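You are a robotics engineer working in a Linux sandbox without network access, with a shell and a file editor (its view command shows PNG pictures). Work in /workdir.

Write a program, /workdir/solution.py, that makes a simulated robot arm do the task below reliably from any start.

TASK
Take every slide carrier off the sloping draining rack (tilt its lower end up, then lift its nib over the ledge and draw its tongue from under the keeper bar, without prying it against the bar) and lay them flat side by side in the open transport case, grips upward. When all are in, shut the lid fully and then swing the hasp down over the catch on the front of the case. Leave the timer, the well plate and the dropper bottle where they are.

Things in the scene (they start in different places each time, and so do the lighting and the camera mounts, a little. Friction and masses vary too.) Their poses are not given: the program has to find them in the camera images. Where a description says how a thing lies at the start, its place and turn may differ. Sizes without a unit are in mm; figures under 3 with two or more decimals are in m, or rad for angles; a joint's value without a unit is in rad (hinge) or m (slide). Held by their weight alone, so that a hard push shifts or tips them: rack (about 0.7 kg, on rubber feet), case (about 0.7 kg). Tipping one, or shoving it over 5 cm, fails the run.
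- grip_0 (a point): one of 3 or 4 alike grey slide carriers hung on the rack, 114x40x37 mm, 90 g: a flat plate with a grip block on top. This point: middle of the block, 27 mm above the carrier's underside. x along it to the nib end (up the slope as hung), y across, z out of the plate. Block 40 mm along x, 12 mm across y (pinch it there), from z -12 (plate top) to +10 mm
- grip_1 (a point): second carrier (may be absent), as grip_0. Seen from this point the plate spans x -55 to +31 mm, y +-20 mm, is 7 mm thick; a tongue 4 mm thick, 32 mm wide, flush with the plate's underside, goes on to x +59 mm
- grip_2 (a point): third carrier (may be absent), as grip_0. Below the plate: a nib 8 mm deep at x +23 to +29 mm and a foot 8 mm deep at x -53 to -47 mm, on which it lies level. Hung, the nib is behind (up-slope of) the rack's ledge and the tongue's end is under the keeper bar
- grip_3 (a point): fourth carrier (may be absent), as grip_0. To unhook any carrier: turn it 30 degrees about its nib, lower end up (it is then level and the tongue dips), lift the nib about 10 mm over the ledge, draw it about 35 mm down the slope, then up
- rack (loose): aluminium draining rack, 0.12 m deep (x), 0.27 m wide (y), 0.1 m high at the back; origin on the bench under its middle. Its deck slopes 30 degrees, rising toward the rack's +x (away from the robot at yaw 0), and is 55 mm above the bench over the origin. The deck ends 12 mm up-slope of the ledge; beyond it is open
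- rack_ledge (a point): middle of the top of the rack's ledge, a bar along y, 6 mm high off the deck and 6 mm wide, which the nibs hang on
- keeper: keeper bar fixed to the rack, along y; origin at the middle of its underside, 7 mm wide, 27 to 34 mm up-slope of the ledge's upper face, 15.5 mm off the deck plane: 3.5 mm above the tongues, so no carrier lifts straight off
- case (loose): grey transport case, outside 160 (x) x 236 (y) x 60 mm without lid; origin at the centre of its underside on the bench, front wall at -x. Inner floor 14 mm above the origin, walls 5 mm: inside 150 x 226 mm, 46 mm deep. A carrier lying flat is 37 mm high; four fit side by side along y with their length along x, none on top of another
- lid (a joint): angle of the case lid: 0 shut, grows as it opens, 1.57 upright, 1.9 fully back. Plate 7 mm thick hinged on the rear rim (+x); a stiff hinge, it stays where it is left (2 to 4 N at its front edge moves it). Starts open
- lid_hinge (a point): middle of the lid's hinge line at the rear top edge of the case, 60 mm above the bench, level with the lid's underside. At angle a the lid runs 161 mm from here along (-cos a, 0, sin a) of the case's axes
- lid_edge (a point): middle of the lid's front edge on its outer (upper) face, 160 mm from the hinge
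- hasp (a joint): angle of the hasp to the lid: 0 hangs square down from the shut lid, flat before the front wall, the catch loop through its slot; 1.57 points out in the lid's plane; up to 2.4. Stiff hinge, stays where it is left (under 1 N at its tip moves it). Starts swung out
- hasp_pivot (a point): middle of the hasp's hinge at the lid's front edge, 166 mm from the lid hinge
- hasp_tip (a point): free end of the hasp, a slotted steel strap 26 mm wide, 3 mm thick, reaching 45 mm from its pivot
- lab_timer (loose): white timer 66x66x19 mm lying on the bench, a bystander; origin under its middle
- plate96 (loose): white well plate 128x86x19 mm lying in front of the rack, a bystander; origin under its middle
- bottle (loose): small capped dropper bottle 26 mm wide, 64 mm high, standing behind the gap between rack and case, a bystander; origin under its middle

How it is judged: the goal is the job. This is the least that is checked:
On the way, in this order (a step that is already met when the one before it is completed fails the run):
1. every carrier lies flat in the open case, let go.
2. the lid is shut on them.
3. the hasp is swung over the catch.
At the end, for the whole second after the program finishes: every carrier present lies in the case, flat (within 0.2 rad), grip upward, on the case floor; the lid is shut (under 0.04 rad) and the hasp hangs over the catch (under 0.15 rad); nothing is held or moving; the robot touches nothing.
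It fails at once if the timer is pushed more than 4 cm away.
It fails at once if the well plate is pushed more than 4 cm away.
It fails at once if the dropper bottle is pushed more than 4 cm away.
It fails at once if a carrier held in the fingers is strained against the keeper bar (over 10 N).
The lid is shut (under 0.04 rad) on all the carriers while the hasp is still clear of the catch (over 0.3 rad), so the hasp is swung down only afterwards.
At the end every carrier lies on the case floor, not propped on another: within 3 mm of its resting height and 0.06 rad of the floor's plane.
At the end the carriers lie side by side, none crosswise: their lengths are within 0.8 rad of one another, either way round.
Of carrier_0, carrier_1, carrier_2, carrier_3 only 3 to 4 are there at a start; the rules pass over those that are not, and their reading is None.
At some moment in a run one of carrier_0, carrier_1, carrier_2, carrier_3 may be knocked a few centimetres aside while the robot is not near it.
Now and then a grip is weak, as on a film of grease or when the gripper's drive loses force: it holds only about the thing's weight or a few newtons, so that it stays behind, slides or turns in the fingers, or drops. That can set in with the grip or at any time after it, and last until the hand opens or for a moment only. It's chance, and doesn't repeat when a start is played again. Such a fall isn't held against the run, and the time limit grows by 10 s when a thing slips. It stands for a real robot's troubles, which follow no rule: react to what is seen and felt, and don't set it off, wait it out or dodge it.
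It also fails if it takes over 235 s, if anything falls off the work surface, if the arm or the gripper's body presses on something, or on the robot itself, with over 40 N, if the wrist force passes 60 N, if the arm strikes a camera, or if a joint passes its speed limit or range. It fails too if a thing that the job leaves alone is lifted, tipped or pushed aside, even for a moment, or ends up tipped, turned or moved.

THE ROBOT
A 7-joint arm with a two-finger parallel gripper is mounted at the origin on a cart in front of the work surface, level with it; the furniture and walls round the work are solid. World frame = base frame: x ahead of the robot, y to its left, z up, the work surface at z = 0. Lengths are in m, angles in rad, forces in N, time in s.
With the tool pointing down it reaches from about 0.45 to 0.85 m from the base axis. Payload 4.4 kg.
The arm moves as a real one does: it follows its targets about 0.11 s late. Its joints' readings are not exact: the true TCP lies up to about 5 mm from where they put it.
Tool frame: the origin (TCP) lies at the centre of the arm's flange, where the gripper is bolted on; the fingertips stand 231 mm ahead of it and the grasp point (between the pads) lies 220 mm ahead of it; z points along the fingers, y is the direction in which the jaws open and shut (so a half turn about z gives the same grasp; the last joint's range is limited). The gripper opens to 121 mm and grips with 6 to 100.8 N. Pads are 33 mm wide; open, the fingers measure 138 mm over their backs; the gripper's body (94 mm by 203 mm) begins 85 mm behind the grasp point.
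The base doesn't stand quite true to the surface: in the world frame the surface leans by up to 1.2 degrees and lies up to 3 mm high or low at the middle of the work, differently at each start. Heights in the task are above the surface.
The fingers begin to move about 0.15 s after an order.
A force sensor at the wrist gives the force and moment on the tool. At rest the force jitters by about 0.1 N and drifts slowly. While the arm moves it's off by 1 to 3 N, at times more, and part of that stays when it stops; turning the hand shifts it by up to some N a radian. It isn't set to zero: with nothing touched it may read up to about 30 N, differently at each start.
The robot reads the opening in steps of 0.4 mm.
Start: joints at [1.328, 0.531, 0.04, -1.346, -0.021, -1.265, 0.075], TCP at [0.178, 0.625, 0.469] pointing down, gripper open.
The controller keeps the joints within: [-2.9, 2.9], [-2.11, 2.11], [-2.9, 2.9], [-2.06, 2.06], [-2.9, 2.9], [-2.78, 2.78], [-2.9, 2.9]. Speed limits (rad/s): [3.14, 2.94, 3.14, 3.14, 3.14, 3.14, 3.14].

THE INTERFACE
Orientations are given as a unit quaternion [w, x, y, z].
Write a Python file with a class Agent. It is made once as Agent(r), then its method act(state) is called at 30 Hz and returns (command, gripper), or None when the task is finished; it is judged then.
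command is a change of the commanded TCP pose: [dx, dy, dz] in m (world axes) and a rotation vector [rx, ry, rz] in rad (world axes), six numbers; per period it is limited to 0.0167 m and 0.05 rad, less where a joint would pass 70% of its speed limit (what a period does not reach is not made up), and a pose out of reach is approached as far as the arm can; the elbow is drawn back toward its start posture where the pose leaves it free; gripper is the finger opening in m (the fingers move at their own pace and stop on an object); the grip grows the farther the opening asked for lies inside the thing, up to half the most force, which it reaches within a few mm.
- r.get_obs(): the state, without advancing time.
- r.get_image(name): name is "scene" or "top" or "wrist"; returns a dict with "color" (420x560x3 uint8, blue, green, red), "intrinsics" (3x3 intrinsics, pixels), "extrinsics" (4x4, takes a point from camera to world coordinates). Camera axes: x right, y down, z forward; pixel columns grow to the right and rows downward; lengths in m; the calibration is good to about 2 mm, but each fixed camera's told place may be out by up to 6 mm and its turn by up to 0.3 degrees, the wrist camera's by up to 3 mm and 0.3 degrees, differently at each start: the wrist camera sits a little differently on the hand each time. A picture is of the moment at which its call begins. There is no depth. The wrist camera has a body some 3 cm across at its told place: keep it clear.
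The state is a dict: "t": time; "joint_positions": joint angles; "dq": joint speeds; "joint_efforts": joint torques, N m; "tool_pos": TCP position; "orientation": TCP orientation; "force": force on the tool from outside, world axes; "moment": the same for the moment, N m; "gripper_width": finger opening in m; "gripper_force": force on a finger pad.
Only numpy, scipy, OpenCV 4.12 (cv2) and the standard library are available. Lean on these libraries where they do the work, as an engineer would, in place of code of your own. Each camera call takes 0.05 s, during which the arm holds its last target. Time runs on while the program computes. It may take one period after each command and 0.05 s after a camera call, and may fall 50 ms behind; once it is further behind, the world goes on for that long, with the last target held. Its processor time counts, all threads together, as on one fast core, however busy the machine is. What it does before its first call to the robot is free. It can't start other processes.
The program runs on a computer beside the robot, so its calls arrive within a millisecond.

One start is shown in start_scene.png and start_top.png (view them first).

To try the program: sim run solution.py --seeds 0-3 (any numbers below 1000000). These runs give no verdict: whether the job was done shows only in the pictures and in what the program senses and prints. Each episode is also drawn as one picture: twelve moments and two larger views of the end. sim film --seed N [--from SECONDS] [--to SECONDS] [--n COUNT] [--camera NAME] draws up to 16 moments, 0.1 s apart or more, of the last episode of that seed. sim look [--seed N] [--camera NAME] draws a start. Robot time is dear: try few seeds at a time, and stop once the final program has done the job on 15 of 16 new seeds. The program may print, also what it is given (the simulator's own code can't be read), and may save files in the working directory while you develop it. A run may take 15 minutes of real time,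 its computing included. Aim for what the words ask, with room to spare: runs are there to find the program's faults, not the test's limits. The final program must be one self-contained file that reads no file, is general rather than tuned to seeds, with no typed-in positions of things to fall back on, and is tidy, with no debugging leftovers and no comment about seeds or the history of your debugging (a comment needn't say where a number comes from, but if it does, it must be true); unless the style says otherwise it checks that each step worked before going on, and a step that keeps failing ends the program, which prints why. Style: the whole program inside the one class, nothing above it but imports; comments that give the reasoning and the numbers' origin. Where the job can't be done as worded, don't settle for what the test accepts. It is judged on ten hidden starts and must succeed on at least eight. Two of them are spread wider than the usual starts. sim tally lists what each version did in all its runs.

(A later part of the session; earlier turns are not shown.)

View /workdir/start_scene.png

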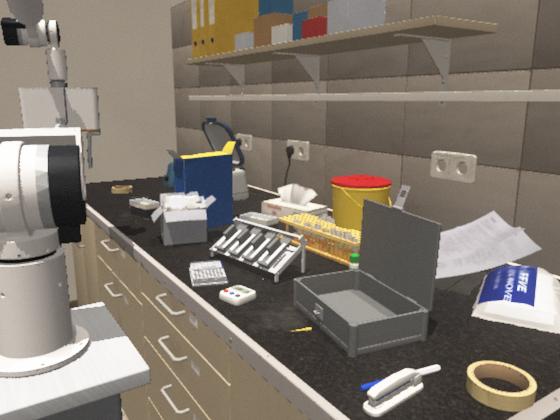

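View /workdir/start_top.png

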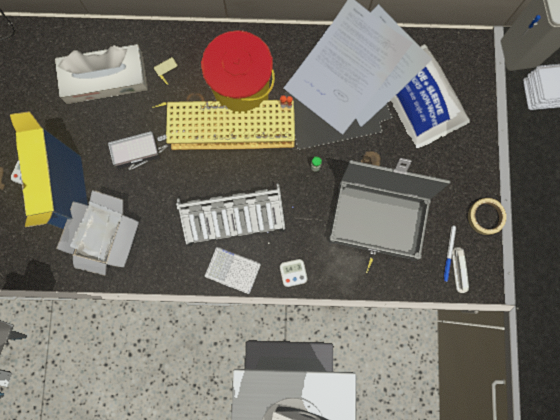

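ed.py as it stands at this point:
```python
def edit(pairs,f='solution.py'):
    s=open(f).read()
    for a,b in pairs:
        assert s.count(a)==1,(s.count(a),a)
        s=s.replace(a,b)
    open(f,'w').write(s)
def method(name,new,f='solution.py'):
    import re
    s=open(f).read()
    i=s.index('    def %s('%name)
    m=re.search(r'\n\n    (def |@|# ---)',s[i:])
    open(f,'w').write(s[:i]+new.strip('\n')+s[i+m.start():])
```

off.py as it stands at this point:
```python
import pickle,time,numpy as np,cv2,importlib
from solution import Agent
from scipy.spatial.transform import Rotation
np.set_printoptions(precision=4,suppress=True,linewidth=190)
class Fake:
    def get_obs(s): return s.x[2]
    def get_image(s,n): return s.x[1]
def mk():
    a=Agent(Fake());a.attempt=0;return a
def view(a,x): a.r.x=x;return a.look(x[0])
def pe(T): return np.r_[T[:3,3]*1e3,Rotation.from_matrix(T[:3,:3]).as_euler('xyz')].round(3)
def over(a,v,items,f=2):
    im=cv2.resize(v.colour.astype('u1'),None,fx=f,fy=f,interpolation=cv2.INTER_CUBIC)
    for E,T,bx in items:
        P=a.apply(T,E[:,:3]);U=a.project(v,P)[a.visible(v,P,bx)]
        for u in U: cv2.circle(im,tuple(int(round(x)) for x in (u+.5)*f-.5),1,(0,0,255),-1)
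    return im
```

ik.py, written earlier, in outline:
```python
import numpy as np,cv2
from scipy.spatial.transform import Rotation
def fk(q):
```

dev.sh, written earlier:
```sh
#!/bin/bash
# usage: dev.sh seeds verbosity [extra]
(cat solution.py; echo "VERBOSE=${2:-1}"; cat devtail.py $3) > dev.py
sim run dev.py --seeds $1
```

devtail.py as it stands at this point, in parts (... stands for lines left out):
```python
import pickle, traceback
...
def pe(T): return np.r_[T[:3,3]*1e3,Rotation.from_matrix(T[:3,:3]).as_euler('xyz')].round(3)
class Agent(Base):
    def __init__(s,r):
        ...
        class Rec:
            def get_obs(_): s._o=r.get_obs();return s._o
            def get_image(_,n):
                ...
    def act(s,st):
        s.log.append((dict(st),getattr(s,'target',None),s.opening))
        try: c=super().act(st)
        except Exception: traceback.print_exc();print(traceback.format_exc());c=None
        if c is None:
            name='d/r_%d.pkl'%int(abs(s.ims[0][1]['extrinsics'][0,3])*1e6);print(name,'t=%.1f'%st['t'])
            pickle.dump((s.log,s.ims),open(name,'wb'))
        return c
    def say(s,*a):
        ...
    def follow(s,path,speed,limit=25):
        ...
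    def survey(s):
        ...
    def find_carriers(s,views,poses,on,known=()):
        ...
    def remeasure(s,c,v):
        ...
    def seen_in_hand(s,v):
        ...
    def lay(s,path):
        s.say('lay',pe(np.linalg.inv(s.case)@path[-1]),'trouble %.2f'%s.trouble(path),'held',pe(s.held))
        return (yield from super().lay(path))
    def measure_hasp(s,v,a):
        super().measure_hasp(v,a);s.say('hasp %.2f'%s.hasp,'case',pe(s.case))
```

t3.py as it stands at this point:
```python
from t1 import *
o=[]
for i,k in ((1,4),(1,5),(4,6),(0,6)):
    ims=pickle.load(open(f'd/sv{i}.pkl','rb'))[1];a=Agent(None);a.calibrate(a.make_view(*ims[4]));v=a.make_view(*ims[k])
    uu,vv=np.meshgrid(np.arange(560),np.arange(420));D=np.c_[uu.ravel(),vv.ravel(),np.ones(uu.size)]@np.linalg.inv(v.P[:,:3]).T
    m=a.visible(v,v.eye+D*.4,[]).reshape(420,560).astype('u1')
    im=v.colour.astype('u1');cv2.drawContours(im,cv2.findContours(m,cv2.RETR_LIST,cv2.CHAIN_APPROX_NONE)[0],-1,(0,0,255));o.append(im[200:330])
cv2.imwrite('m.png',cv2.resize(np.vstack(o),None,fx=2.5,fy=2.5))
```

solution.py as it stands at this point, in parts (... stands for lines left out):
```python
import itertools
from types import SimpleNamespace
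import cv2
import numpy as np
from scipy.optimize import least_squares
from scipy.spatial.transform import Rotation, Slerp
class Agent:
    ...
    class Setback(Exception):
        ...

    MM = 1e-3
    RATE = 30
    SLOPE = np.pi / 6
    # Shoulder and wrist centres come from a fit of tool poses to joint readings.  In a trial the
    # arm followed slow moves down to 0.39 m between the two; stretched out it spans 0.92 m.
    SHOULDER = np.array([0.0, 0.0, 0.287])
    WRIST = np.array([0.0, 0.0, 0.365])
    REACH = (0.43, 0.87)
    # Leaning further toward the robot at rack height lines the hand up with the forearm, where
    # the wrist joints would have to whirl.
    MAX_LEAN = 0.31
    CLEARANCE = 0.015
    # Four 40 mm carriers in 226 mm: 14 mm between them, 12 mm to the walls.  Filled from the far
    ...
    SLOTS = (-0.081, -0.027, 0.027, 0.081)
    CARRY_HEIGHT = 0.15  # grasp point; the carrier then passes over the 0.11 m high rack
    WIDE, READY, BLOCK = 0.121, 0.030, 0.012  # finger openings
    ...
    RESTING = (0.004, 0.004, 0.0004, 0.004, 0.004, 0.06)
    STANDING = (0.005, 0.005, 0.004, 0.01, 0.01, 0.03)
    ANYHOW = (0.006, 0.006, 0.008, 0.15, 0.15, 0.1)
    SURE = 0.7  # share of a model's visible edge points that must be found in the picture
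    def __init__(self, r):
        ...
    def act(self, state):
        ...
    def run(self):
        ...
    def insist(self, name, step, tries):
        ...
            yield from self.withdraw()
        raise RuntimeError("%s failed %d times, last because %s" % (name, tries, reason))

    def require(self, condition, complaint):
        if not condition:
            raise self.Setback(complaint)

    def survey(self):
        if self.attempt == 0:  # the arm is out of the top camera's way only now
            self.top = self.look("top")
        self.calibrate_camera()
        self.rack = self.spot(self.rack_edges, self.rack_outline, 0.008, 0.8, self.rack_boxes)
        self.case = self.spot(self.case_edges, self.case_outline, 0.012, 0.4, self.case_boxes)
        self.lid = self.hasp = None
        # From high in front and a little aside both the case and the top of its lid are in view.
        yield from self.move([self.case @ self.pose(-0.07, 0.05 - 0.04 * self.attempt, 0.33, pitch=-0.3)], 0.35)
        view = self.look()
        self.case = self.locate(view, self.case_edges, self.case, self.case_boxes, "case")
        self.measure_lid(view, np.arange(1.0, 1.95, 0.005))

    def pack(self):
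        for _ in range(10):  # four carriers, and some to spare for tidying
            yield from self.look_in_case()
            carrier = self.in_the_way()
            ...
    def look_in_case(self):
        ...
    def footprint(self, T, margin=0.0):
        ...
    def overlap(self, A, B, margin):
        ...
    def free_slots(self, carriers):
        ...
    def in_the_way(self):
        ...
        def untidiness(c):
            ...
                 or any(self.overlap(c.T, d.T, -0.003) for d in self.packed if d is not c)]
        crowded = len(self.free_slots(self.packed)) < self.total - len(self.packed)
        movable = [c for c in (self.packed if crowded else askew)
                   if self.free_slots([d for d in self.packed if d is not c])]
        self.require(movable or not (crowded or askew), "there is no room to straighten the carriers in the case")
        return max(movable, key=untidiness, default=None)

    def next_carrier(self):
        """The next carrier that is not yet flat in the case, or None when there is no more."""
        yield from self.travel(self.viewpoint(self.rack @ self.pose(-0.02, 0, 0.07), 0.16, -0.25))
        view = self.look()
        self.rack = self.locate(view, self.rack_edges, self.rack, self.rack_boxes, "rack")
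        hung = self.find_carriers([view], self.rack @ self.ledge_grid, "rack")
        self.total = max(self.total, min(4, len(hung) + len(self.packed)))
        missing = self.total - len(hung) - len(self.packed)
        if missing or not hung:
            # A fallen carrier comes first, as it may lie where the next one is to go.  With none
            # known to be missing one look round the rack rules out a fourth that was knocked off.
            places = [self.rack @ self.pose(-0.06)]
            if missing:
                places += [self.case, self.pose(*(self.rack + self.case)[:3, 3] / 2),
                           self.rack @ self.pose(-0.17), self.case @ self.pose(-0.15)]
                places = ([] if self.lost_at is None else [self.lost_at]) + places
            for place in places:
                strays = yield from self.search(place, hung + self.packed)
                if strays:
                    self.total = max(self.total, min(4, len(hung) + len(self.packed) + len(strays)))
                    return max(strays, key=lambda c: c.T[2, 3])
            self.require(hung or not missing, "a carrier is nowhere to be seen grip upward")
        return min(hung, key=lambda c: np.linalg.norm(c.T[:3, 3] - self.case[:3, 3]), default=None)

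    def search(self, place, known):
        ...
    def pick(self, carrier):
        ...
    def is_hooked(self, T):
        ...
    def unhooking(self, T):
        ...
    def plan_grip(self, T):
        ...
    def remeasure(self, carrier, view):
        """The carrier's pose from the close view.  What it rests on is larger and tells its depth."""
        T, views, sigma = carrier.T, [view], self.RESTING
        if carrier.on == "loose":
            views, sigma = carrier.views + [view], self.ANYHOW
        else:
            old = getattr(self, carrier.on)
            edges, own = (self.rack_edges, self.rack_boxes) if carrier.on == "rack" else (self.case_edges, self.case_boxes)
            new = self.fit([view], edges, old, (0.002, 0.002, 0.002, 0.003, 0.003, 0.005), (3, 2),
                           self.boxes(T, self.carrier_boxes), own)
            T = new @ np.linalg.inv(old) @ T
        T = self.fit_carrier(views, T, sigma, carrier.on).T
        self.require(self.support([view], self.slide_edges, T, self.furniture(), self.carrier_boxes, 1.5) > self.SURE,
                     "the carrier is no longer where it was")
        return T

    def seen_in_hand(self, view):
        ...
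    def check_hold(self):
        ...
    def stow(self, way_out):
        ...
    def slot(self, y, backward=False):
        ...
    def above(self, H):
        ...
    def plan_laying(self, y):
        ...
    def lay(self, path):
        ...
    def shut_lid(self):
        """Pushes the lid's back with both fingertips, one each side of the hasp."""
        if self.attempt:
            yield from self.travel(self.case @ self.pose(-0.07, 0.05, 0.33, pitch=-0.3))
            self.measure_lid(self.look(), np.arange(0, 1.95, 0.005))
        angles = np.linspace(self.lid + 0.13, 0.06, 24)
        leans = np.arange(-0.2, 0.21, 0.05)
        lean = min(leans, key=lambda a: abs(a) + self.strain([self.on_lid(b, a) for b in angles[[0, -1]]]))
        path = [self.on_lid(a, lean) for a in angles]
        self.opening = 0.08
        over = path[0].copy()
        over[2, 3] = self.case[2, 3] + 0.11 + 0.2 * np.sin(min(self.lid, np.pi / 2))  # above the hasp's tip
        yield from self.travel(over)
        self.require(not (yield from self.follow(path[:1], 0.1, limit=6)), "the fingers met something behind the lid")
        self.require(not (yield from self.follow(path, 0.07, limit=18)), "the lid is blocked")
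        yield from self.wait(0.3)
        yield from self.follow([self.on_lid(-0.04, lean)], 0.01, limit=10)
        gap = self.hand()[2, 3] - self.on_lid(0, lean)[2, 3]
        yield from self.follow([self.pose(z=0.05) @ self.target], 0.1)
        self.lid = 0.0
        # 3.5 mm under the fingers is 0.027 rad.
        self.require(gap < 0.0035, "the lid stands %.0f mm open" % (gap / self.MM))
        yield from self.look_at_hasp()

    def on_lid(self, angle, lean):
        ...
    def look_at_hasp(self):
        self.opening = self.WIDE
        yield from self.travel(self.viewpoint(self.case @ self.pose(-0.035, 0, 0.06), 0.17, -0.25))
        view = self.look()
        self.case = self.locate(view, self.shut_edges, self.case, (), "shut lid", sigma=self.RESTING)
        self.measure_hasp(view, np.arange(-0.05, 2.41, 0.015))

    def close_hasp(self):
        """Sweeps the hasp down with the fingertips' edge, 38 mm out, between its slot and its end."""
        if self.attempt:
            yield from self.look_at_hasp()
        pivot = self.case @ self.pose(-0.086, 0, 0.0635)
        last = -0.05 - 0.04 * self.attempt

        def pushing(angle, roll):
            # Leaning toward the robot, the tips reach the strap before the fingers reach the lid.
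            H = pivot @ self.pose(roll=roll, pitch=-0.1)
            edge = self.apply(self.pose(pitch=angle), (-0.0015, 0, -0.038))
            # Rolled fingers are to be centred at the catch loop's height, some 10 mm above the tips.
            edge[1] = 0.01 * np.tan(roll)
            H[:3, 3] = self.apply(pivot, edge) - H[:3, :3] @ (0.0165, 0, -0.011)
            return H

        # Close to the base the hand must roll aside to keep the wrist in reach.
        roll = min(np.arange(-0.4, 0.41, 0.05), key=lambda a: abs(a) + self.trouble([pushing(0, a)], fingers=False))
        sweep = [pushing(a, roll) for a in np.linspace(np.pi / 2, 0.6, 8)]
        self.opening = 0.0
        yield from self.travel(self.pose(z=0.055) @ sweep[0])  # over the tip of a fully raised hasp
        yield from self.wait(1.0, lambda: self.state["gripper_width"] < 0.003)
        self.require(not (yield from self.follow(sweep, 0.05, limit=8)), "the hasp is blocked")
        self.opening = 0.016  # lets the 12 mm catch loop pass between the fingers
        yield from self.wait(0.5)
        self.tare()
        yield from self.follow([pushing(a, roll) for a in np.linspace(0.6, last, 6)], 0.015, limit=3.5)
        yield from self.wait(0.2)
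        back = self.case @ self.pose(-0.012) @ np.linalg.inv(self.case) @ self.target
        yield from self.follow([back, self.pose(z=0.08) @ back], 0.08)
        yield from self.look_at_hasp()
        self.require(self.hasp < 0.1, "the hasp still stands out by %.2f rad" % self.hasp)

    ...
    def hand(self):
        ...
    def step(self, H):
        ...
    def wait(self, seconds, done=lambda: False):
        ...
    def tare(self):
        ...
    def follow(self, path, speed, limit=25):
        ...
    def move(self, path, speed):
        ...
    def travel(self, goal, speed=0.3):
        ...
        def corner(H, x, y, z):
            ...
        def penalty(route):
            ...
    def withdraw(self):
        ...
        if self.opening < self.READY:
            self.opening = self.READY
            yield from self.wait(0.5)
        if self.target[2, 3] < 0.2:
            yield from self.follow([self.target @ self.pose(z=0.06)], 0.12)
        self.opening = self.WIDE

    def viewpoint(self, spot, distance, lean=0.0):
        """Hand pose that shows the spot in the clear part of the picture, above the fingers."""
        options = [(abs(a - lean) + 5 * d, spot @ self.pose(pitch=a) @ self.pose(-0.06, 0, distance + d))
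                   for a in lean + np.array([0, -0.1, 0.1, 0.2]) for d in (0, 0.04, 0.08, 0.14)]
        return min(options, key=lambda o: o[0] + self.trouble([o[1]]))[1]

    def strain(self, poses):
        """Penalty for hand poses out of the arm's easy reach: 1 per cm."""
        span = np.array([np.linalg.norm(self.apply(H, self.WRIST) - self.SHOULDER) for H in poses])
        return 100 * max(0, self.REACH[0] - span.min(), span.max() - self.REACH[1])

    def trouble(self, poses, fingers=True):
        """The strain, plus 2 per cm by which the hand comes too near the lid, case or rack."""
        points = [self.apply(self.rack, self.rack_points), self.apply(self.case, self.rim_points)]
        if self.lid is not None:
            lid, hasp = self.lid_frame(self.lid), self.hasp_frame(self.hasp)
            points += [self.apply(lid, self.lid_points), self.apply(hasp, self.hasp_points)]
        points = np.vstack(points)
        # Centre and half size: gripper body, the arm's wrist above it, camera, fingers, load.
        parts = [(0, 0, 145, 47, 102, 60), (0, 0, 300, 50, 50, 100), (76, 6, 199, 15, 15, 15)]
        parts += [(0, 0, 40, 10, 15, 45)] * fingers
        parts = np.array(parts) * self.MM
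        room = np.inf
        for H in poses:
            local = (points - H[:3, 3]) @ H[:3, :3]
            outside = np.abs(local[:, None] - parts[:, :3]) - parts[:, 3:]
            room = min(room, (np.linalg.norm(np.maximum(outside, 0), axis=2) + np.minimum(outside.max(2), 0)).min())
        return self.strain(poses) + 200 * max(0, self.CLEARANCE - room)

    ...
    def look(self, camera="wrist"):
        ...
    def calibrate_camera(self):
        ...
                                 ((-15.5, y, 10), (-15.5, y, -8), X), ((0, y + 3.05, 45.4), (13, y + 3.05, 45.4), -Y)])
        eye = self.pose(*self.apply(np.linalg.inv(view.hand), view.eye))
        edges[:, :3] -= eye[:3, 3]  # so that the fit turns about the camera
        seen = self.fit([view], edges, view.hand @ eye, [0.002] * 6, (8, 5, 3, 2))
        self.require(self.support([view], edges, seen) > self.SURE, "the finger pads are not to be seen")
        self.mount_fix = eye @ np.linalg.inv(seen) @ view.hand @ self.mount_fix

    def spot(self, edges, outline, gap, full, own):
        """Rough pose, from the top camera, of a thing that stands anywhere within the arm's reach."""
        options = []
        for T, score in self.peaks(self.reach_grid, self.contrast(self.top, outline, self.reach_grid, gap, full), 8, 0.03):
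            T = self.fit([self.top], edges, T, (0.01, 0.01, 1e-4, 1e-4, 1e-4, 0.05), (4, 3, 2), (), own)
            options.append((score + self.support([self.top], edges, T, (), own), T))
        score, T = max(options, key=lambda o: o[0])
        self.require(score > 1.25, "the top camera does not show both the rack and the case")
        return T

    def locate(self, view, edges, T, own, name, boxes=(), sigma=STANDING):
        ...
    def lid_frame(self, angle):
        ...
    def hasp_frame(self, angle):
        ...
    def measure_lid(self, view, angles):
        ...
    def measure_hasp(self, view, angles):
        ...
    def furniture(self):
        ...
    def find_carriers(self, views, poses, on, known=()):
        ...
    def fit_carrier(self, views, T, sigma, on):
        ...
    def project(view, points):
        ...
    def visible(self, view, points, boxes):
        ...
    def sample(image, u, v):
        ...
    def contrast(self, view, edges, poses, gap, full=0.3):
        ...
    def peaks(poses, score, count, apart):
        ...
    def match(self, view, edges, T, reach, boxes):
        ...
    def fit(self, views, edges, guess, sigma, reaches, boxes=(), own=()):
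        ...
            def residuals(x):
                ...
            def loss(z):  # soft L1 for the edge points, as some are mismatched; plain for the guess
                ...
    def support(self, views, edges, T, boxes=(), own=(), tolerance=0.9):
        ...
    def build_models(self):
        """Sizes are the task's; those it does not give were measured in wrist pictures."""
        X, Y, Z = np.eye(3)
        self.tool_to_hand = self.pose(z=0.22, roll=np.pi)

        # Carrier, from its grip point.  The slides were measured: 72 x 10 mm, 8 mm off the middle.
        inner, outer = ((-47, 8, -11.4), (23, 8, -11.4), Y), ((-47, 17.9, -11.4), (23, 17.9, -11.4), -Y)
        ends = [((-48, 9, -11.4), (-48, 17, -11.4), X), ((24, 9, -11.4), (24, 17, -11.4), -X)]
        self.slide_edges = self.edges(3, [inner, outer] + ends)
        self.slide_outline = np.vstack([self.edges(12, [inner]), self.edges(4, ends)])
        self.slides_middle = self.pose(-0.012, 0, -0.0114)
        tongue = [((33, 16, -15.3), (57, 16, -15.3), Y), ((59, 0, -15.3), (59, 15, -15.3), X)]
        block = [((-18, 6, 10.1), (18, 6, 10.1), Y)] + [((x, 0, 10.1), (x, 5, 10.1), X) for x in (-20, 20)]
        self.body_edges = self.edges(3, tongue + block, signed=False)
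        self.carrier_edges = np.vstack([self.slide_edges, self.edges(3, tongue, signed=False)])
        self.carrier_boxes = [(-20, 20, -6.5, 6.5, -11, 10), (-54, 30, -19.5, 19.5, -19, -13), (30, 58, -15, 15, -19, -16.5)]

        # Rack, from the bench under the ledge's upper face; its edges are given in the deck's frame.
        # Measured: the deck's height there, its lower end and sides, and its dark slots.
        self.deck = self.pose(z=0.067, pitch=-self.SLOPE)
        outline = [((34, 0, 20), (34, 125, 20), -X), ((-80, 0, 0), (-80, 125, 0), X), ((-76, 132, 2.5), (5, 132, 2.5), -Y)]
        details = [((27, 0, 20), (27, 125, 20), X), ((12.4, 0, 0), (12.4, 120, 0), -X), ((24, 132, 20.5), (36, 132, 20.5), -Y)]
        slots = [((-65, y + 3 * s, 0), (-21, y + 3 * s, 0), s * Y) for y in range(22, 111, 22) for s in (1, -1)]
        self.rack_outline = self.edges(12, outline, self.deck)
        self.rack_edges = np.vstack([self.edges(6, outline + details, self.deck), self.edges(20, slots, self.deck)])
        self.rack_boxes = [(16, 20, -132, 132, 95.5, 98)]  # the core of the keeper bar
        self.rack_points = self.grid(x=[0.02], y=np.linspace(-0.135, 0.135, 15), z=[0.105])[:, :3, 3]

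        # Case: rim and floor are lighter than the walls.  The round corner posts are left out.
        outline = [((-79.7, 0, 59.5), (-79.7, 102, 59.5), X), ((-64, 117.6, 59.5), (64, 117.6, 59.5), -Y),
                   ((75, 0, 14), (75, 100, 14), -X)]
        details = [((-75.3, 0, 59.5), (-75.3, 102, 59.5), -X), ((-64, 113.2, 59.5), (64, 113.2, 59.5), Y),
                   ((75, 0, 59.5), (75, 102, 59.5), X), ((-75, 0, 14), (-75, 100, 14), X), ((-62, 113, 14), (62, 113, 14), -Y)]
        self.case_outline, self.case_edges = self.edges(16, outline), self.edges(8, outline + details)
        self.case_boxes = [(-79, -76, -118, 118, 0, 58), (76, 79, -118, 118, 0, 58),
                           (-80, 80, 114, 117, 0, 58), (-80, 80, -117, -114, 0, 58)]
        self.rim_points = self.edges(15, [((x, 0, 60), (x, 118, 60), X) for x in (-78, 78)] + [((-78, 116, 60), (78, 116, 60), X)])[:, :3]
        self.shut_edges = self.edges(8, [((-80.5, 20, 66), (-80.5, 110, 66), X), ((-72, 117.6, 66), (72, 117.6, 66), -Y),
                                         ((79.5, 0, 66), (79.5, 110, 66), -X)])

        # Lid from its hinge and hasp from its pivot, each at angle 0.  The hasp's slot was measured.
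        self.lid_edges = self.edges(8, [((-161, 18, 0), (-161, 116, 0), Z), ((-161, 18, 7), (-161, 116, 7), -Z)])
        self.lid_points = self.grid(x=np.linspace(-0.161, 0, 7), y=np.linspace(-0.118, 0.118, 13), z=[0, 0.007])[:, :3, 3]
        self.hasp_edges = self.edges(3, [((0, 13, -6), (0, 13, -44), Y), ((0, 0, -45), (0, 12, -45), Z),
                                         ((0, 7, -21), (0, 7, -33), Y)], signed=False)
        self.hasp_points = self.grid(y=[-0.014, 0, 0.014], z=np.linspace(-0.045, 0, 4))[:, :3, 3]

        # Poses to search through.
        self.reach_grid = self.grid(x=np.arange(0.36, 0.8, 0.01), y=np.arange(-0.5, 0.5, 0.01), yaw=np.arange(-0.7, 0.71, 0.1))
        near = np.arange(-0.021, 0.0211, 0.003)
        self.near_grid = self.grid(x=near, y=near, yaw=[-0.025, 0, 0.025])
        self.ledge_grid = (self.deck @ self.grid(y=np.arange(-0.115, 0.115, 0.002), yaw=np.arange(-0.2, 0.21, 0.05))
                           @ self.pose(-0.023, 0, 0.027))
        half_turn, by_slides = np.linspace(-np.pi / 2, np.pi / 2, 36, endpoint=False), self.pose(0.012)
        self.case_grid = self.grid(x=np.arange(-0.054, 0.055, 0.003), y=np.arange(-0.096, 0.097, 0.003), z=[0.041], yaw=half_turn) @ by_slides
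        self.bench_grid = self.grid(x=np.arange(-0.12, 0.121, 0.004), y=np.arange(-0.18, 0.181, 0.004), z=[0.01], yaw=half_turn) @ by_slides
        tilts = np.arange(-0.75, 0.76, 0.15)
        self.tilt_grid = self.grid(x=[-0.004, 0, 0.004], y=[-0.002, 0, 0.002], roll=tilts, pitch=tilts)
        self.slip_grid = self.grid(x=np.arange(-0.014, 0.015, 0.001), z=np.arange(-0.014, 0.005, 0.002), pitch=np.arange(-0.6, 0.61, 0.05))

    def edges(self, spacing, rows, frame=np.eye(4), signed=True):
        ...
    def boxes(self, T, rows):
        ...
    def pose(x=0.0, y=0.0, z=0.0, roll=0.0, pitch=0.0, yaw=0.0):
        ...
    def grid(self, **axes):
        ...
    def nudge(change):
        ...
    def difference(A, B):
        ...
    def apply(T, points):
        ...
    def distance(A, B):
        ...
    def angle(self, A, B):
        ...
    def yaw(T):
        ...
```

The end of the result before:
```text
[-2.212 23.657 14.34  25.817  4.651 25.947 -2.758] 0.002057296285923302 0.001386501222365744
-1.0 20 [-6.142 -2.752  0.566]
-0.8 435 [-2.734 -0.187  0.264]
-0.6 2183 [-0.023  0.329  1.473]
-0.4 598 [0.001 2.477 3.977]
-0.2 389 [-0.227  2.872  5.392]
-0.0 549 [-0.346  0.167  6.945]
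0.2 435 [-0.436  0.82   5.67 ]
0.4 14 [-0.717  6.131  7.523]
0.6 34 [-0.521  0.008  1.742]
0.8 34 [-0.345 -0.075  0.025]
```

```bash
cd /workdir; python3 - <<'E'
from ed import *
method('survey','''
    def survey(self):
        self.calibrate_camera()
        top = self.look("top")
        self.rack = self.spot(top, self.rack_edges, self.rack_outline, 0.008, 0.8, self.rack_boxes)
        self.case = self.spot(top, self.case_edges, self.case_outline, 0.012, 0.4, self.case_boxes)
        # Taken against the case in the same picture, the angles are free of that camera's error.
        angles = np.arange(1.0, 1.95, 0.005)
        self.lid = angles[self.contrast(top, self.lid_edges, self.lid_frame(angles), 0.003, 0.6).argmax()]
        self.measure_hasp(top, 0.7, 0.0025)
        yield from self.wait(0.1)
''')
method('measure_lid','XXX')
method('measure_hasp','''
    def measure_hasp(self, view, lowest, gap):
        angles = np.arange(lowest, 2.41, 0.02)
        self.hasp = angles[self.contrast(view, self.hasp_edges, self.hasp_frame(angles), gap, 0.6).argmax()]
''')
method('strain','''
    def strain(self, poses):
        """Penalty for hand poses out of the arm's easy reach: 1 per cm, and 1 per 0.1 rad of shoulder.

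        With the upper arm near upright the first and third joints trade places and the elbow
        swings right round, so the shoulder is to stay tipped forward.
        """
        arms = np.array([self.apply(H, self.WRIST) for H in poses]) - self.SHOULDER
        span = np.linalg.norm(arms, axis=1)
        upper, fore = self.ARM
        shoulder = np.arccos(arms[:, 2] / span) - np.arccos(np.minimum((upper ** 2 + span ** 2 - fore ** 2) / (2 * upper * span), 1))
        return 100 * max(0, self.REACH[0] - span.min(), span.max() - self.REACH[1]) + 10 * max(0, 0.22 - shoulder.min())
''')
method('viewpoint','''
    def viewpoint(self, spot, distance, lean=0.0):
        """Hand pose that shows the spot in the clear part of the picture, above the fingers."""
        options = [(abs(a - lean) + 10 * d, spot @ self.pose(pitch=a) @ self.pose(-0.06, 0, distance + d))
                   for a in lean + np.arange(-0.1, 0.36, 0.05) for d in (0, 0.04, 0.08, 0.14)]
        return min(options, key=lambda o: o[0] + self.trouble([o[1]]))[1]
''')
edit([
('XXX\n\n',''),
('''    WRIST = np''','''    ARM = (0.521, 0.400)
    WRIST = np'''),
('def spot(self, edges,','def spot(self, top, edges,'),
('self.contrast(self.top,','self.contrast(top,'),
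('self.fit([self.top]','self.fit([top]'),('self.support([self.top]','self.support([top]'),
('''        if self.attempt:
            yield from self.travel(self.case @ self.pose(-0.07, 0.05, 0.33, pitch=-0.3))
            self.measure_lid(self.look(), np.arange(0, 1.95, 0.005))
''',''),
('''        self.lid = 0.0
        # 3.5 mm under the fingers is 0.027 rad.
        self.require(gap < 0.0035, "the lid stands %.0f mm open" % (gap / self.MM))
        yield from self.look_at_hasp()
''','''        # 3.5 mm under the fingers is 0.027 rad.
        self.require(gap < 0.0035, "the lid stands %.0f mm open" % (gap / self.MM))
        self.lid = 0.0
'''),
('''        if self.attempt:
            yield from self.look_at_hasp()
''','''        yield from self.look_at_hasp()
'''),
('''(), "shut lid", sigma=self.RESTING)
        self.measure_hasp(view, np.arange(-0.05, 2.41, 0.015))''','''(), "shut lid", sigma=self.SHIFTED)
        self.measure_hasp(view, 0.0, 0.0012)'''),
('''    ANYHOW =''','''    SHIFTED = (0.003, 0.003, 0.002, 0.002, 0.002, 0.01)
    ANYHOW ='''),
('(0.002, 0.002, 0.002, 0.003, 0.003, 0.005), (3, 2),','self.SHIFTED, (3, 2),'),
('''((-80.5, 20, 66), (-80.5, 110, 66), X), ((-72, 117.6, 66), (72, 117.6, 66), -Y),
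                                         ((79.5, 0, 66), (79.5, 110, 66), -X)''','''((-81.2, 20, 66.5), (-81.2, 110, 66.5), X), ((-72, 118.8, 66.5), (72, 118.8, 66.5), -Y),
                                         ((81, 0, 66.5), (81, 110, 66.5), -X)'''),
('''        back = self.case @ self.pose(-0.012)''','''        short = self.difference(pushing(0, roll), self.hand())[0] / -0.038
        back = self.case @ self.pose(-0.012)'''),
('''        self.require(self.hasp < 0.1, "the hasp still stands out by %.2f rad" % self.hasp)''',
'''        # Seen from above, the loop's end looks like a hasp at 0.1 rad; the fingers tell it finer.
        self.require(short < 0.07 and self.hasp < 0.25, "the hasp still stands out")'''),
('''        yield from self.travel(self.viewpoint(self.rack @ self.pose(-0.02, 0, 0.07), 0.16, -0.25))
        view = self.look()
        self.rack = self.locate(view, self.rack_edges, self.rack, self.rack_boxes, "rack")
        hung = self.find_carriers([view], self.rack @ self.ledge_grid, "rack")
        self.total = max(self.total, min(4, len(hung) + len(self.packed)))
''','''        hung = yield from self.look_at_rack()
'''),
('''    def next_carrier(self):''','''    def look_at_rack(self):
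        """Returns the carriers that hang on the ledge."""
        yield from self.travel(self.viewpoint(self.rack @ self.pose(-0.02, 0, 0.07), 0.14, -0.2))
        view = self.look()
        self.rack = self.locate(view, self.rack_edges, self.rack, self.rack_boxes, "rack")
        hung = self.find_carriers([view], self.rack @ self.ledge_grid, "rack")
        self.total = max(self.total, min(4, len(hung) + len(self.packed)))
        return hung

    def next_carrier(self):'''),
('''        yield from self.wait(0.1)
''','''        yield from self.look_at_rack()
'''),
('''        points = [self.apply(self.rack, self.rack_points), self.apply(self.case, self.rim_points)]
        if self.lid is not None:
            lid, hasp = self.lid_frame(self.lid), self.hasp_frame(self.hasp)
            points += [self.apply(lid, self.lid_points), self.apply(hasp, self.hasp_points)]
        points = np.vstack(points)
''','''        points = np.vstack([self.apply(self.rack, self.rack_points), self.apply(self.case, self.rim_points),
                            self.apply(self.lid_frame(self.lid), self.lid_points),
                            self.apply(self.hasp_frame(self.hasp), self.hasp_points)])
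'''),
('''self.edges(8, [((-161, 18, 0), (-161, 116, 0), Z), ((-161, 18, 7), (-161, 116, 7), -Z)])''','''self.edges(8, [((-161, 18, 0), (-161, 116, 0), Z), ((-161, 18, 7), (-161, 116, 7), -Z)])'''),
])
edit([('def measure_hasp(s,v,a):\n        super().measure_hasp(v,a)','def measure_hasp(s,v,*a):\n        super().measure_hasp(v,*a)'),('abs(s.ims[0][1]','abs(s.ims[1][1]')],'devtail.py')
E
cat > t11.py <<'E'
from off import *
a=mk();o=[]
for i in range(8):
    ims=pickle.load(open(f'd/sv{i}.pkl','rb'))[1];top=view(a,ims[0])
    a.case = a.spot(top, a.case_edges, a.case_outline, 0.012, 0.4, a.case_boxes)
    A=np.arange(1,1.95,.005);s=a.contrast(top,a.lid_edges,a.lid_frame(A),.003,.6);a.lid=A[s.argmax()];a.measure_hasp(top,.7,.0025)
    H=np.arange(.7,2.41,.1)
    print(i,round(a.lid,3),s.max(),s[abs(A-a.lid)>.06].max(),round(a.hasp,2),a.contrast(top,a.hasp_edges,a.hasp_frame(H),.0025,.6).round(1))
E
python3 t11.py
cat > kin.py <<'E'
import sys,numpy as np,io,contextlib
from types import SimpleNamespace as NS
from solution import Agent
from ik import *
from multiprocessing import Pool
W=np.array([0,.025,.015,.025,.005,.025,0])
class K(Agent):
    def calibrate_camera(s): pass
    def look(s,c='wrist'): return NS(hand=s.hand(),boxes=[])
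    def survey(s):
        s.rack,s.case,s.lid,s.hasp=s.truth;yield from s.look_at_rack()
    def locate(s,v,e,T,*a,**k): return T
    def find_carriers(s,v,p,on,known=()):
        if on=='rack': return list(s.hung)
        if on=='case': return [NS(T=c.T,on='case') for c in s.packed]
        return []
    def remeasure(s,c,v): s.hung=[h for h in s.hung if h is not c];s.block=True;return c.T
    def seen_in_hand(s,v): return s.held
    def support(s,*a,**k): return 1
    def measure_hasp(s,*a): s.nh=getattr(s,'nh',0)+1;s.hasp=s.hasp if s.nh==1 else 0
    def shut_lid(s): s.block=False;s.phase='lid';yield from super().shut_lid()
def one(seed):
    g=np.random.default_rng(seed);u=lambda a,b:g.uniform(a,b);a=K(None);w=WIDE
    while 1:
        rack=a.pose(u(.52-w,.63+w),u(.125-w,.185+w),0,yaw=u(-.2-3*w,.2+3*w));case=a.pose(u(.455-w,.6+w),u(-.265-w,-.135+w),0,yaw=u(-.17-3*w,.17+3*w))
        ends=a.apply(np.linalg.inv(case)@rack,[(-.07,-.135,0),(.04,-.135,0)])
        if ends[:,1].min()>.118+.04: break
    a.truth=rack,case,u(1.45-w,1.8+w),u(1.15-3*w,2.1);a.phase='pack';a.block=False
    a.hung=[NS(T=rack@a.deck@a.pose(-.023,y+u(-.005,.005),.027),on='rack') for y in (-.088,-.029,.029,.088)]
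    q=Q0.copy();T=fk(q)[0];C=T.copy();wd=.121;t=0;rec=[];out=io.StringIO()
    with contextlib.redirect_stdout(out):
      while t<240:
        st=dict(t=t,joint_positions=q,dq=np.zeros(7),tool_pos=T[:3,3].copy(),orientation=Rotation.from_matrix(T[:3,:3]).as_quat(scalar_first=True),force=np.zeros(3),gripper_width=wd,gripper_force=50)
        c=a.act(st)
        if c is None: break
        d,o=c;wd=max(o,.0117 if a.block else 0)
        C=C.copy();C[:3,3]+=d[:3];C[:3,:3]=Rotation.from_rotvec(d[3:]).as_matrix()@C[:3,:3]
        qn=solve(q,C,1,W);sp=np.abs(qn-q).max()*30/3.14
        if sp>.7: qn=q+(qn-q)*.7/sp
        q=qn;T=fk(q)[0];err=np.linalg.norm(T[:3,3]-C[:3,3]);C=T.copy();t+=1/30
        room=0
        if a.phase=='pack' and round(t*30)%3==0:
            a.CLEARANCE=.1;H=T@a.tool_to_hand;room=.1-(a.trouble([H])-a.strain([H]))/200;a.CLEARANCE=Agent.CLEARANCE
        rec.append((t,q[1],abs(q[2]),abs(q[5]),abs(q[6]),sp,err,room or 1))
    r=np.array(rec)
    return seed,rack[:2,3].round(2),round(a.yaw(rack),2),case[:2,3].round(2),round(a.yaw(case),2),np.round(a.truth[2:],2),'t %.0f q2 %.2f q3 %.2f q6 %.2f q7 %.2f sp %.2f err %.1f room %.0f@%.0f'%(t,r[:,1].min(),r[:,2].max(),r[:,3].min(),r[:,4].max(),r[:,5].max(),r[:,6].sum()*1e3,r[:,7].min()*1e3,r[r[:,7].argmin(),0]),out.getvalue()[:150].replace('Done: 4 carriers packed, lid shut, hasp over the catch.\n','ok')
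WIDE=float(sys.argv[2])
if __name__=='__main__':
    with Pool(4) as p:
        for r in p.imap(one,range(int(sys.argv[1]))): print(*r)
E
time OMP_NUM_THREADS=1 python3 kin.py 40 0.025
```

```text
0 1.75 0.87480074 0.6528095 1.68 [0.  0.1 0.1 0.1 0.1 0.2 0.3 0.4 0.5 0.6 0.6 0.5 0.5 0.6 0.5 0.3 0.3 0.3]
1 1.625 0.95961887 0.327069 1.5 [0.  0.  0.  0.  0.1 0.2 0.2 0.4 0.5 0.2 0.1 0.1 0.1 0.1 0.1 0.1 0.1 0.1]
2 1.59 0.98908806 0.7901786 1.52 [0.  0.1 0.1 0.1 0.1 0.1 0.2 0.3 0.5 0.5 0.4 0.4 0.2 0.2 0.2 0.2 0.2 0.1]
3 1.665 0.9864876 0.7582035 1.2 [0.1 0.1 0.1 0.2 0.2 0.3 0.2 0.1 0.1 0.1 0.1 0.1 0.1 0.1 0.1 0.1 0.1 0.1]
4 1.61 1.0 0.6819512 2.06 [0.  0.  0.  0.  0.1 0.1 0.1 0.1 0.2 0.3 0.3 0.4 0.6 0.8 0.9 0.6 0.5 0.4]
5 1.715 0.97786456 0.78556585 1.52 [0.  0.1 0.1 0.2 0.1 0.2 0.4 0.5 0.6 0.6 0.5 0.4 0.4 0.4 0.2 0.3 0.3 0.2]
6 1.495 0.9845919 0.5512419 1.96 [0.1 0.1 0.  0.  0.1 0.1 0.1 0.1 0.2 0.2 0.3 0.5 0.5 0.5 0.3 0.2 0.2 0.2]
7 1.57 1.0 0.5830848 1.7 [0.2 0.2 0.2 0.1 0.1 0.2 0.2 0.1 0.1 0.3 0.5 0.4 0.3 0.3 0.2 0.2 0.2 0.2]
0 [0.59 0.18] 0.02 [ 0.61 -0.14] -0.24 [1.77 1.11] t 103 q2 0.25 q3 0.45 q6 0.32 q7 0.86 sp 0.38 err 0.0 room 10@63 ok
1 [0.58 0.2 ] -0.2 [ 0.61 -0.23] -0.04 [1.76 1.49] t 109 q2 0.25 q3 0.73 q6 0.31 q7 1.30 sp 0.47 err 0.0 room 18@87 ok
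2 [0.54 0.13] 0.17 [ 0.45 -0.18] 0.11 [1.5  1.13] t 115 q2 0.12 q3 0.71 q6 0.37 q7 1.51 sp 0.46 err 0.0 room -11@12 ok
3 [0.51 0.13] 0.17 [ 0.54 -0.27] -0.03 [1.62 1.24] t 108 q2 0.25 q3 0.66 q6 0.44 q7 0.82 sp 0.56 err 0.0 room 17@88 ok
4 [0.65 0.16] 0.26 [ 0.45 -0.18] -0.06 [1.75 1.25] t 109 q2 0.17 q3 0.72 q6 0.41 q7 1.56 sp 0.29 err 0.0 room 16@86 ok
5 [0.62 0.19] 0.01 [ 0.49 -0.28] -0.06 [1.59 1.12] t 110 q2 0.25 q3 0.60 q6 0.34 q7 1.14 sp 0.35 err 0.0 room 12@25 ok
6 [0.6  0.14] 0.1 [ 0.45 -0.28] 0.17 [1.43 2.08] t 115 q2 0.23 q3 0.56 q6 0.35 q7 1.43 sp 0.31 err 0.0 room 12@94 ok
7 [0.6 0.2] 0.15 [ 0.47 -0.24] 0.18 [1.43 1.92] t 114 q2 0.20 q3 0.67 q6 0.34 q7 1.49 sp 0.31 err 0.0 room 12@93 ok
8 [0.55 0.21] -0.1 [ 0.58 -0.13] -0.05 [1.6  1.46] t 105 q2 0.25 q3 0.71 q6 0.31 q7 1.13 sp 0.46 err 0.0 room 13@84 ok
9 [0.63 0.2 ] -0.26 [ 0.52 -0.2 ] -0.21 [1.43 1.93] t 107 q2 0.25 q3 0.82 q6 0.33 q7 1.12 sp 0.49 err 0.0 room 12@24 ok
10 [0.65 0.12] 0.18 [ 0.46 -0.2 ] -0.18 [1.7  1.94] t 107 q2 0.25 q3 0.75 q6 0.40 q7 1.48 sp 0.31 err 0.0 room 14@65 ok
11 [0.52 0.15] 0.06 [ 0.44 -0.26] 0.21 [1.45 1.21] t 117 q2 0.14 q3 0.71 q6 0.34 q7 1.68 sp 0.56 err 0.0 room 11@26 ok
12 [0.54 0.2 ] -0.17 [ 0.46 -0.23] -0.13 [1.69 1.19] t 111 q2 0.19 q3 0.77 q6 0.30 q7 1.38 sp 0.52 err 0.0 room 14@46 ok
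13 [0.63 0.19] 0.17 [ 0.48 -0.28] 0.22 [1.67 1.08] t 114 q2 0.26 q3 0.40 q6 0.40 q7 1.29 sp 0.56 err 0.0 room 14@94 ok
14 [0.63 0.14] 0.11 [ 0.6  -0.17] 0.02 [1.73 1.81] t 102 q2 0.26 q3 0.42 q6 0.32 q7 0.63 sp 0.38 err 0.0 room 15@13 ok
15 [0.61 0.19] -0.09 [ 0.44 -0.19] -0.17 [1.71 1.43] t 110 q2 0.16 q3 0.97 q6 0.32 q7 1.69 sp 0.35 err 0.0 room 16@86 ok
16 [0.59 0.15] -0.22 [ 0.5  -0.18] -0.23 [1.77 1.95] t 107 q2 0.25 q3 0.79 q6 0.30 q7 1.32 sp 0.45 err 0.0 room 16@85 ok
17 [0.63 0.12] 0.03 [ 0.5  -0.25] -0.06 [1.6 1.7] t 107 q2 0.27 q3 0.64 q6 0.34 q7 1.12 sp 0.38 err 0.0 room 13@65 ok
18 [0.6  0.16] -0.01 [ 0.45 -0.23] 0.12 [1.79 1.99] t 112 q2 0.26 q3 0.60 q6 0.32 q7 1.48 sp 0.30 err 0.0 room 13@4 ok
19 [0.56 0.2 ] -0.12 [ 0.44 -0.23] 0.11 [1.74 1.63] t 112 q2 0.22 q3 0.69 q6 0.30 q7 1.59 sp 0.42 err 0.0 room 15@91 ok
20 [0.54 0.15] -0.21 [ 0.53 -0.22] -0.21 [1.46 2.09] t 107 q2 0.25 q3 0.76 q6 0.30 q7 1.14 sp 0.55 err 0.0 room 11@23 ok
21 [0.56 0.11] 0.25 [ 0.56 -0.25] 0.08 [1.82 1.29] t 107 q2 0.22 q3 0.58 q6 0.37 q7 0.90 sp 0.48 err 0.0 room 11@46 ok
22 [0.55 0.12] -0.23 [ 0.56 -0.21] 0.24 [1.77 1.93] t 106 q2 0.24 q3 0.71 q6 0.31 q7 1.08 sp 0.54 err 0.0 room 15@86 ok
23 [0.61 0.17] -0.2 [ 0.45 -0.17] 0.17 [1.51 1.3 ] t 115 q2 0.12 q3 0.80 q6 0.32 q7 1.57 sp 0.52 err 0.0 room 3@64 ok
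24 [0.55 0.14] 0.04 [ 0.53 -0.19] 0.03 [1.77 1.16] t 106 q2 0.23 q3 0.68 q6 0.32 q7 1.11 sp 0.50 err 0.0 room 13@44 ok
25 [0.52 0.1 ] -0.16 [ 0.5  -0.29] -0.15 [1.82 1.88] t 108 q2 0.22 q3 0.74 q6 0.32 q7 0.92 sp 0.61 err 0.0 room 14@87 ok
26 [0.6  0.12] 0.03 [ 0.46 -0.2 ] -0.08 [1.81 1.61] t 107 q2 0.21 q3 0.70 q6 0.32 q7 1.44 sp 0.34 err 0.0 room 15@13 ok
27 [0.5  0.12] -0.11 [ 0.61 -0.22] -0.16 [1.77 2.  ] t 107 q2 0.23 q3 0.80 q6 0.36 q7 0.68 sp 0.63 err 0.0 room 16@86 ok
28 [0.63 0.2 ] 0.15 [ 0.44 -0.28] -0.08 [1.78 2.05] t 113 q2 0.24 q3 0.66 q6 0.36 q7 1.43 sp 0.33 err 0.0 room 17@69 ok
29 [0.5  0.16] 0.01 [ 0.48 -0.27] -0.23 [1.58 1.46] t 110 q2 0.24 q3 0.86 q6 0.35 q7 1.19 sp 0.55 err 0.0 room 13@24 ok
30 [0.55 0.11] -0.06 [ 0.55 -0.24] 0.07 [1.79 1.48] t 107 q2 0.24 q3 0.64 q6 0.30 q7 0.91 sp 0.54 err 0.0 room 18@86 ok
31 [0.61 0.12] -0.04 [ 0.45 -0.24] -0.1 [1.43 1.94] t 111 q2 0.22 q3 0.65 q6 0.32 q7 1.42 sp 0.30 err 0.0 room 12@89 ok
32 [0.52 0.16] -0.07 [ 0.49 -0.17] 0.23 [1.81 1.76] t 108 q2 0.24 q3 0.74 q6 0.29 q7 1.50 sp 0.57 err 0.0 room 15@13 ok
33 [0.57 0.16] 0.22 [ 0.48 -0.18] -0.07 [1.73 1.63] t 108 q2 0.23 q3 0.66 q6 0.32 q7 1.37 sp 0.35 err 0.0 room 18@86 ok
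34 [0.5 0.2] -0.14 [ 0.56 -0.2 ] 0.14 [1.78 2.  ] t 110 q2 0.23 q3 0.79 q6 0.30 q7 1.07 sp 0.57 err 0.0 room 17@90 ok
35 [0.55 0.15] 0.24 [ 0.61 -0.27] -0.24 [1.61 2.01] t 107 q2 0.21 q3 0.66 q6 0.35 q7 0.70 sp 0.49 err 0.0 room 14@87 ok
36 [0.52 0.14] 0.22 [ 0.51 -0.17] 0.01 [1.64 1.97] t 105 q2 0.26 q3 0.74 q6 0.40 q7 1.29 sp 0.50 err 0.0 room 11@13 ok
37 [0.61 0.17] -0.24 [ 0.57 -0.23] -0.02 [1.82 1.14] t 107 q2 0.25 q3 0.49 q6 0.32 q7 1.22 sp 0.35 err 0.0 room 10@66 ok
38 [0.63 0.15] -0.03 [ 0.52 -0.27] -0.21 [1.72 1.76] t 106 q2 0.27 q3 0.55 q6 0.33 q7 0.79 sp 0.34 err 0.0 room 17@86 ok
39 [0.58 0.16] -0.2 [ 0.49 -0.19] 0.14 [1.49 1.31] t 112 q2 0.24 q3 0.73 q6 0.31 q7 1.47 sp 0.56 err 0.0 room 11@90 ok

real	0m40.981s
user	2m38.654s
sys	0m0.841s
```

```bash
cd /workdir; python3 - <<'E'
from ed import *
method('measure_hasp','''
    def measure_hasp(self, view, lowest, gap):
        angles = np.arange(lowest, 2.41, 0.02)
        score = self.contrast(view, self.hasp_edges, self.hasp_frame(angles), gap, 0.6)
        # Seen end on it shows little, so doubt goes to the lower angle, which overhangs the open case.
        self.hasp = angles[(score - 0.12 * angles).argmax()]
''')
E
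python3 t11.py | cut -c1-40; ./dev.sh 0,7,8,9 1 | grep -v -e ' lay ' -e drawn
```

```text
0 1.75 0.87480074 0.6528095 1.68 [0.  0.
1 1.625 0.95961887 0.327069 1.5 [0.  0. 
2 1.59 0.98908806 0.7901786 1.52 [0.  0.
3 1.665 0.9864876 0.7582035 1.2 [0.1 0.1
4 1.61 1.0 0.6819512 2.04 [0.  0.  0.  0
5 1.715 0.97786456 0.78556585 1.52 [0.  
6 1.495 0.9845919 0.5512419 1.96 [0.1 0.
7 1.57 1.0 0.5830848 1.7 [0.2 0.2 0.2 0.
seed 0: ran (103.6 s, 4.05 s of it while the program computed)
  peaks (forces smoothed over 0.04 s; joint_speed as a share of its limit): {'wrist_N': 15.7, 'joint_speed': 0.42}
  printed:
    0.1 hasp 1.68 case [ 531.545 -139.843    0.003   -0.      -0.       0.078]
    2.7 found rack [-22.798 -24.994  -0.003] 1.00 1.42 | [-22.807  24.69   -0.001] 1.00 1.48 | [-22.747  84.074  -0.002] 0.94 1.42
    2.7 rack [538.084 161.321   2.144   0.006   0.015  -0.157] case [ 531.545 -139.843    0.003   -0.      -0.       0.078] lid 1.75 hasp 1.68
    6.0 found case 
    8.5 found rack [-22.554 -24.818  -0.004] 1.00 1.38 | [-22.639  24.823   0.003] 0.99 1.48 | [-22.649  84.195   0.   ] 0.95 1.42
    27.9 found case [ -9.116 -80.034  -0.004] 1.00 1.40
    30.7 found rack [-22.809  24.891   0.003] 0.98 1.46 | [-22.898  84.276   0.001] 0.94 1.41
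    44.5 found case [-19.648 -75.894  -0.001] 1.00 1.33
    53.2 found case [-20.329 -76.284   0.002] 1.00 1.38 | [ -9.289 -27.077  -0.004] 1.00 1.39
    56.0 found rack [-22.763  84.332   0.001] 0.97 1.44
    75.2 found case [-20.24  -76.25    0.004] 1.00 1.41 | [ -9.159 -26.972  -0.   ] 1.00 1.41 | [-9.17  28.077 -0.002] 0.97 1.39
    78.0 found rack 
    80.6 found loose 
    92.4 hasp 1.94 case [ 523.213 -137.888    1.841    0.016    0.012    0.072]
    102.2 hasp 0.24 case [ 523.751 -136.78     1.929    0.016    0.012    0.073]
    Done: 3 carriers packed, lid shut, hasp over the catch.
    d/r_356064.pkl t=102.2
seed 7: ran (125.05 s, 3.83 s of it while the program computed)
  peaks (forces smoothed over 0.04 s; joint_speed as a share of its limit): {'wrist_N': 17.11, 'joint_speed': 0.41}
  printed:
    0.1 hasp 1.70 case [ 465.484 -215.486    0.001    0.      -0.       0.118]
    3.4 found rack [-22.784  29.173  -0.002] 1.00 1.45 | [-22.802  88.004  -0.   ] 1.00 1.46 | [-22.76  -87.505  -0.007] 1.00 1.47
    3.4 rack [537.793 134.42    0.541   0.009   0.008  -0.109] case [ 465.484 -215.486    0.001    0.      -0.       0.118] lid 1.57 hasp 1.70
    6.4 found case 
    8.9 found rack [-22.511  29.383   0.001] 1.00 1.47 | [-22.581  88.13    0.003] 1.00 1.49 | [-22.457 -87.378  -0.004] 1.00 1.49
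    28.8 found case [ -8.024 -80.299   0.001] 1.00 1.41
    31.9 found rack [-22.575  28.446   0.001] 1.00 1.45 | [-22.733  88.288   0.004] 1.00 1.49
    51.9 found case [ -7.917 -80.31    0.002] 1.00 1.41 | [ -8.757 -26.664   0.001] 1.00 1.41
    54.4 found rack [-22.478  88.366   0.004] 1.00 1.49
    74.1 found case [ -7.95  -80.297   0.   ] 1.00 1.39 | [ -8.903 -26.631  -0.001] 1.00 1.43 | [-8.835 27.603 -0.003] 1.00 1.39
    76.6 found rack 
    78.9 found loose 
    90.2 hasp 0.82 case [ 458.765 -215.883   -3.028    0.014   -0.004    0.118]
    100.4 hasp 0.34 case [ 459.315 -214.986   -2.639    0.014   -0.004    0.118]
    100 s, closing the hasp: the hasp still stands out
    101.7 hasp 0.36 case [ 459.102 -215.317   -2.898    0.015   -0.003    0.118]
    112.0 hasp 0.36 case [ 459.567 -215.067   -2.637    0.015   -0.003    0.116]
    112 s, closing the hasp: the hasp still stands out
    113.3 hasp 0.36 case [ 459.11  -215.298   -2.92     0.014   -0.003    0.118]
    123.6 hasp 0.36 case [ 460.135 -214.914   -2.592    0.015   -0.003    0.118]
    124 s, closing the hasp: the hasp still stands out
    Stopped: closing the hasp failed 3 times, last because the hasp still stands out
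    d/r_342938.pkl t=123.6
seed 8: ran (139.07 s, 4.41 s of it while the program computed)
  peaks (forces smoothed over 0.04 s; joint_speed as a share of its limit): {'wrist_N': 18.04, 'joint_speed': 0.33}
  printed:
    0.1 hasp 1.62 case [ 478.638 -170.045    0.005   -0.      -0.      -0.045]
    3.2 found rack [-22.886  27.873   0.001] 0.99 1.41 | [-22.922  87.876   0.003] 0.97 1.45 | [-22.806 -86.95   -0.001] 1.00 1.47
    3.2 rack [530.249 230.478  -1.79   -0.001   0.019   0.204] case [ 478.638 -170.045    0.005   -0.      -0.      -0.045] lid 1.57 hasp 1.62
    6.2 found case 
    8.7 found rack [-22.837  27.852   0.002] 0.99 1.45 | [-22.848  87.889  -0.001] 0.99 1.49 | [-22.876 -87.038   0.   ] 1.00 1.47
    29.1 found case [ -8.629 -81.007  -0.014] 0.97 1.34
    32.1 found rack [-22.883  27.784  -0.001] 0.96 1.44 | [-22.799 108.724   0.004] 0.94 1.41
    51.7 found case [ -9.01  -26.873  -0.001] 0.94 1.40 | [ -7.594 -80.971  -0.012] 0.98 1.35
    54.2 found rack [-22.779 108.704   0.003] 0.94 1.42
    59 s, packing the carriers: the grip feels weak
    63.9 found case [ -8.94  -26.975  -0.002] 0.99 1.43 | [ -8.251 -80.988  -0.011] 0.99 1.39
    66.4 found rack [-22.742 108.4     0.001] 0.97 1.42
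    86.2 found case [ -8.855 -26.969  -0.   ] 0.96 1.39 | [-8.422 27.507 -0.002] 1.00 1.46 | [ -7.509 -80.979  -0.01 ] 0.97 1.36
    89.0 found rack 
    91.7 found loose 
    103.1 hasp 1.12 case [ 475.761 -168.141    1.797   -0.003    0.014   -0.047]
    113.8 hasp 0.34 case [ 475.971 -167.123    1.74    -0.003    0.014   -0.048]
    114 s, closing the hasp: the hasp still stands out
    115.0 hasp 0.36 case [ 475.631 -167.531    1.437   -0.003    0.013   -0.047]
    125.7 hasp 0.34 case [ 475.893 -167.143    1.651   -0.003    0.013   -0.047]
    126 s, closing the hasp: the hasp still stands out
    126.9 hasp 0.34 case [ 475.626 -167.532    1.366   -0.003    0.013   -0.047]
    137.6 hasp 0.34 case [ 477.188 -167.087    1.739   -0.003    0.013   -0.049]
    138 s, closing the hasp: the hasp still stands out
    Stopped: closing the hasp failed 3 times, last because the hasp still stands out
    d/r_341150.pkl t=137.6
seed 9: ran (141.88 s, 3.18 s of it while the program computed)
  peaks (forces smoothed over 0.04 s; joint_speed as a share of its limit): {'wrist_N': 16.35, 'joint_speed': 0.36}
  printed:
    0.1 hasp 2.02 case [ 499.402 -198.519    0.006   -0.       0.       0.149]
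    3.2 found rack [-22.86  -34.697  -0.001] 1.00 1.45 | [-23.015  32.351  -0.   ] 1.00 1.42 | [-22.87  -87.457  -0.001] 1.00 1.45 | [-22.938  84.427   0.001] 1.00 1.44
    3.2 rack [526.569 213.558  -2.723  -0.004   0.022   0.128] case [ 499.402 -198.519    0.006   -0.       0.       0.149] lid 1.63 hasp 2.02
    6.9 found case 
    9.5 found rack [-22.843 -34.839  -0.002] 1.00 1.46 | [-22.923  32.222  -0.   ] 1.00 1.44 | [-22.813  84.36    0.   ] 1.00 1.45 | [-22.923 -87.585  -0.002] 1.00 1.44
    30.9 found case [ -6.932 -80.037  -0.002] 1.00 1.29
    33.8 found rack [-22.938 -34.826  -0.001] 1.00 1.45 | [-22.911  32.22   -0.   ] 1.00 1.43 | [-22.891  84.395   0.001] 1.00 1.45
    53.2 found case [ -7.534 -80.069  -0.003] 0.99 1.37 | [ -8.01  -26.473  -0.003] 1.00 1.34
    56.1 found rack [-22.896  32.223  -0.   ] 1.00 1.44 | [-22.902  99.035   0.001] 1.00 1.44
    75.5 found case [ -7.071 -80.001  -0.002] 1.00 1.35 | [ -8.037 -26.33   -0.001] 1.00 1.42 | [-8.22  27.623 -0.002] 1.00 1.34
    77.8 found rack [-22.919  99.196   0.003] 1.00 1.45
    97.7 found case [ -7.416 -80.043  -0.003] 1.00 1.44 | [ -8.051 -26.317  -0.   ] 1.00 1.41 | [-8.117 27.591 -0.004] 1.00 1.31 | [-8.489 82.048  0.004] 1.00 1.44
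    108.0 hasp 1.64 case [ 489.843 -199.681    2.999    0.002    0.016    0.149]
    118.0 hasp 0.30 case [ 490.541 -198.759    3.257    0.002    0.016    0.149]
    118 s, closing the hasp: the hasp still stands out
    119.2 hasp 0.30 case [ 489.99  -199.107    2.993    0.002    0.016    0.151]
    129.2 hasp 0.30 case [ 491.675 -198.441    3.228    0.002    0.016    0.147]
    129 s, closing the hasp: the hasp still stands out
    130.4 hasp 0.30 case [ 491.265 -198.827    2.957    0.001    0.016    0.149]
    140.4 hasp 0.30 case [ 492.452 -198.237    3.206    0.001    0.016    0.147]
    140 s, closing the hasp: the hasp still stands out
    Stopped: closing the hasp failed 3 times, last because the hasp still stands out
    d/r_349593.pkl t=140.4
4 run
```

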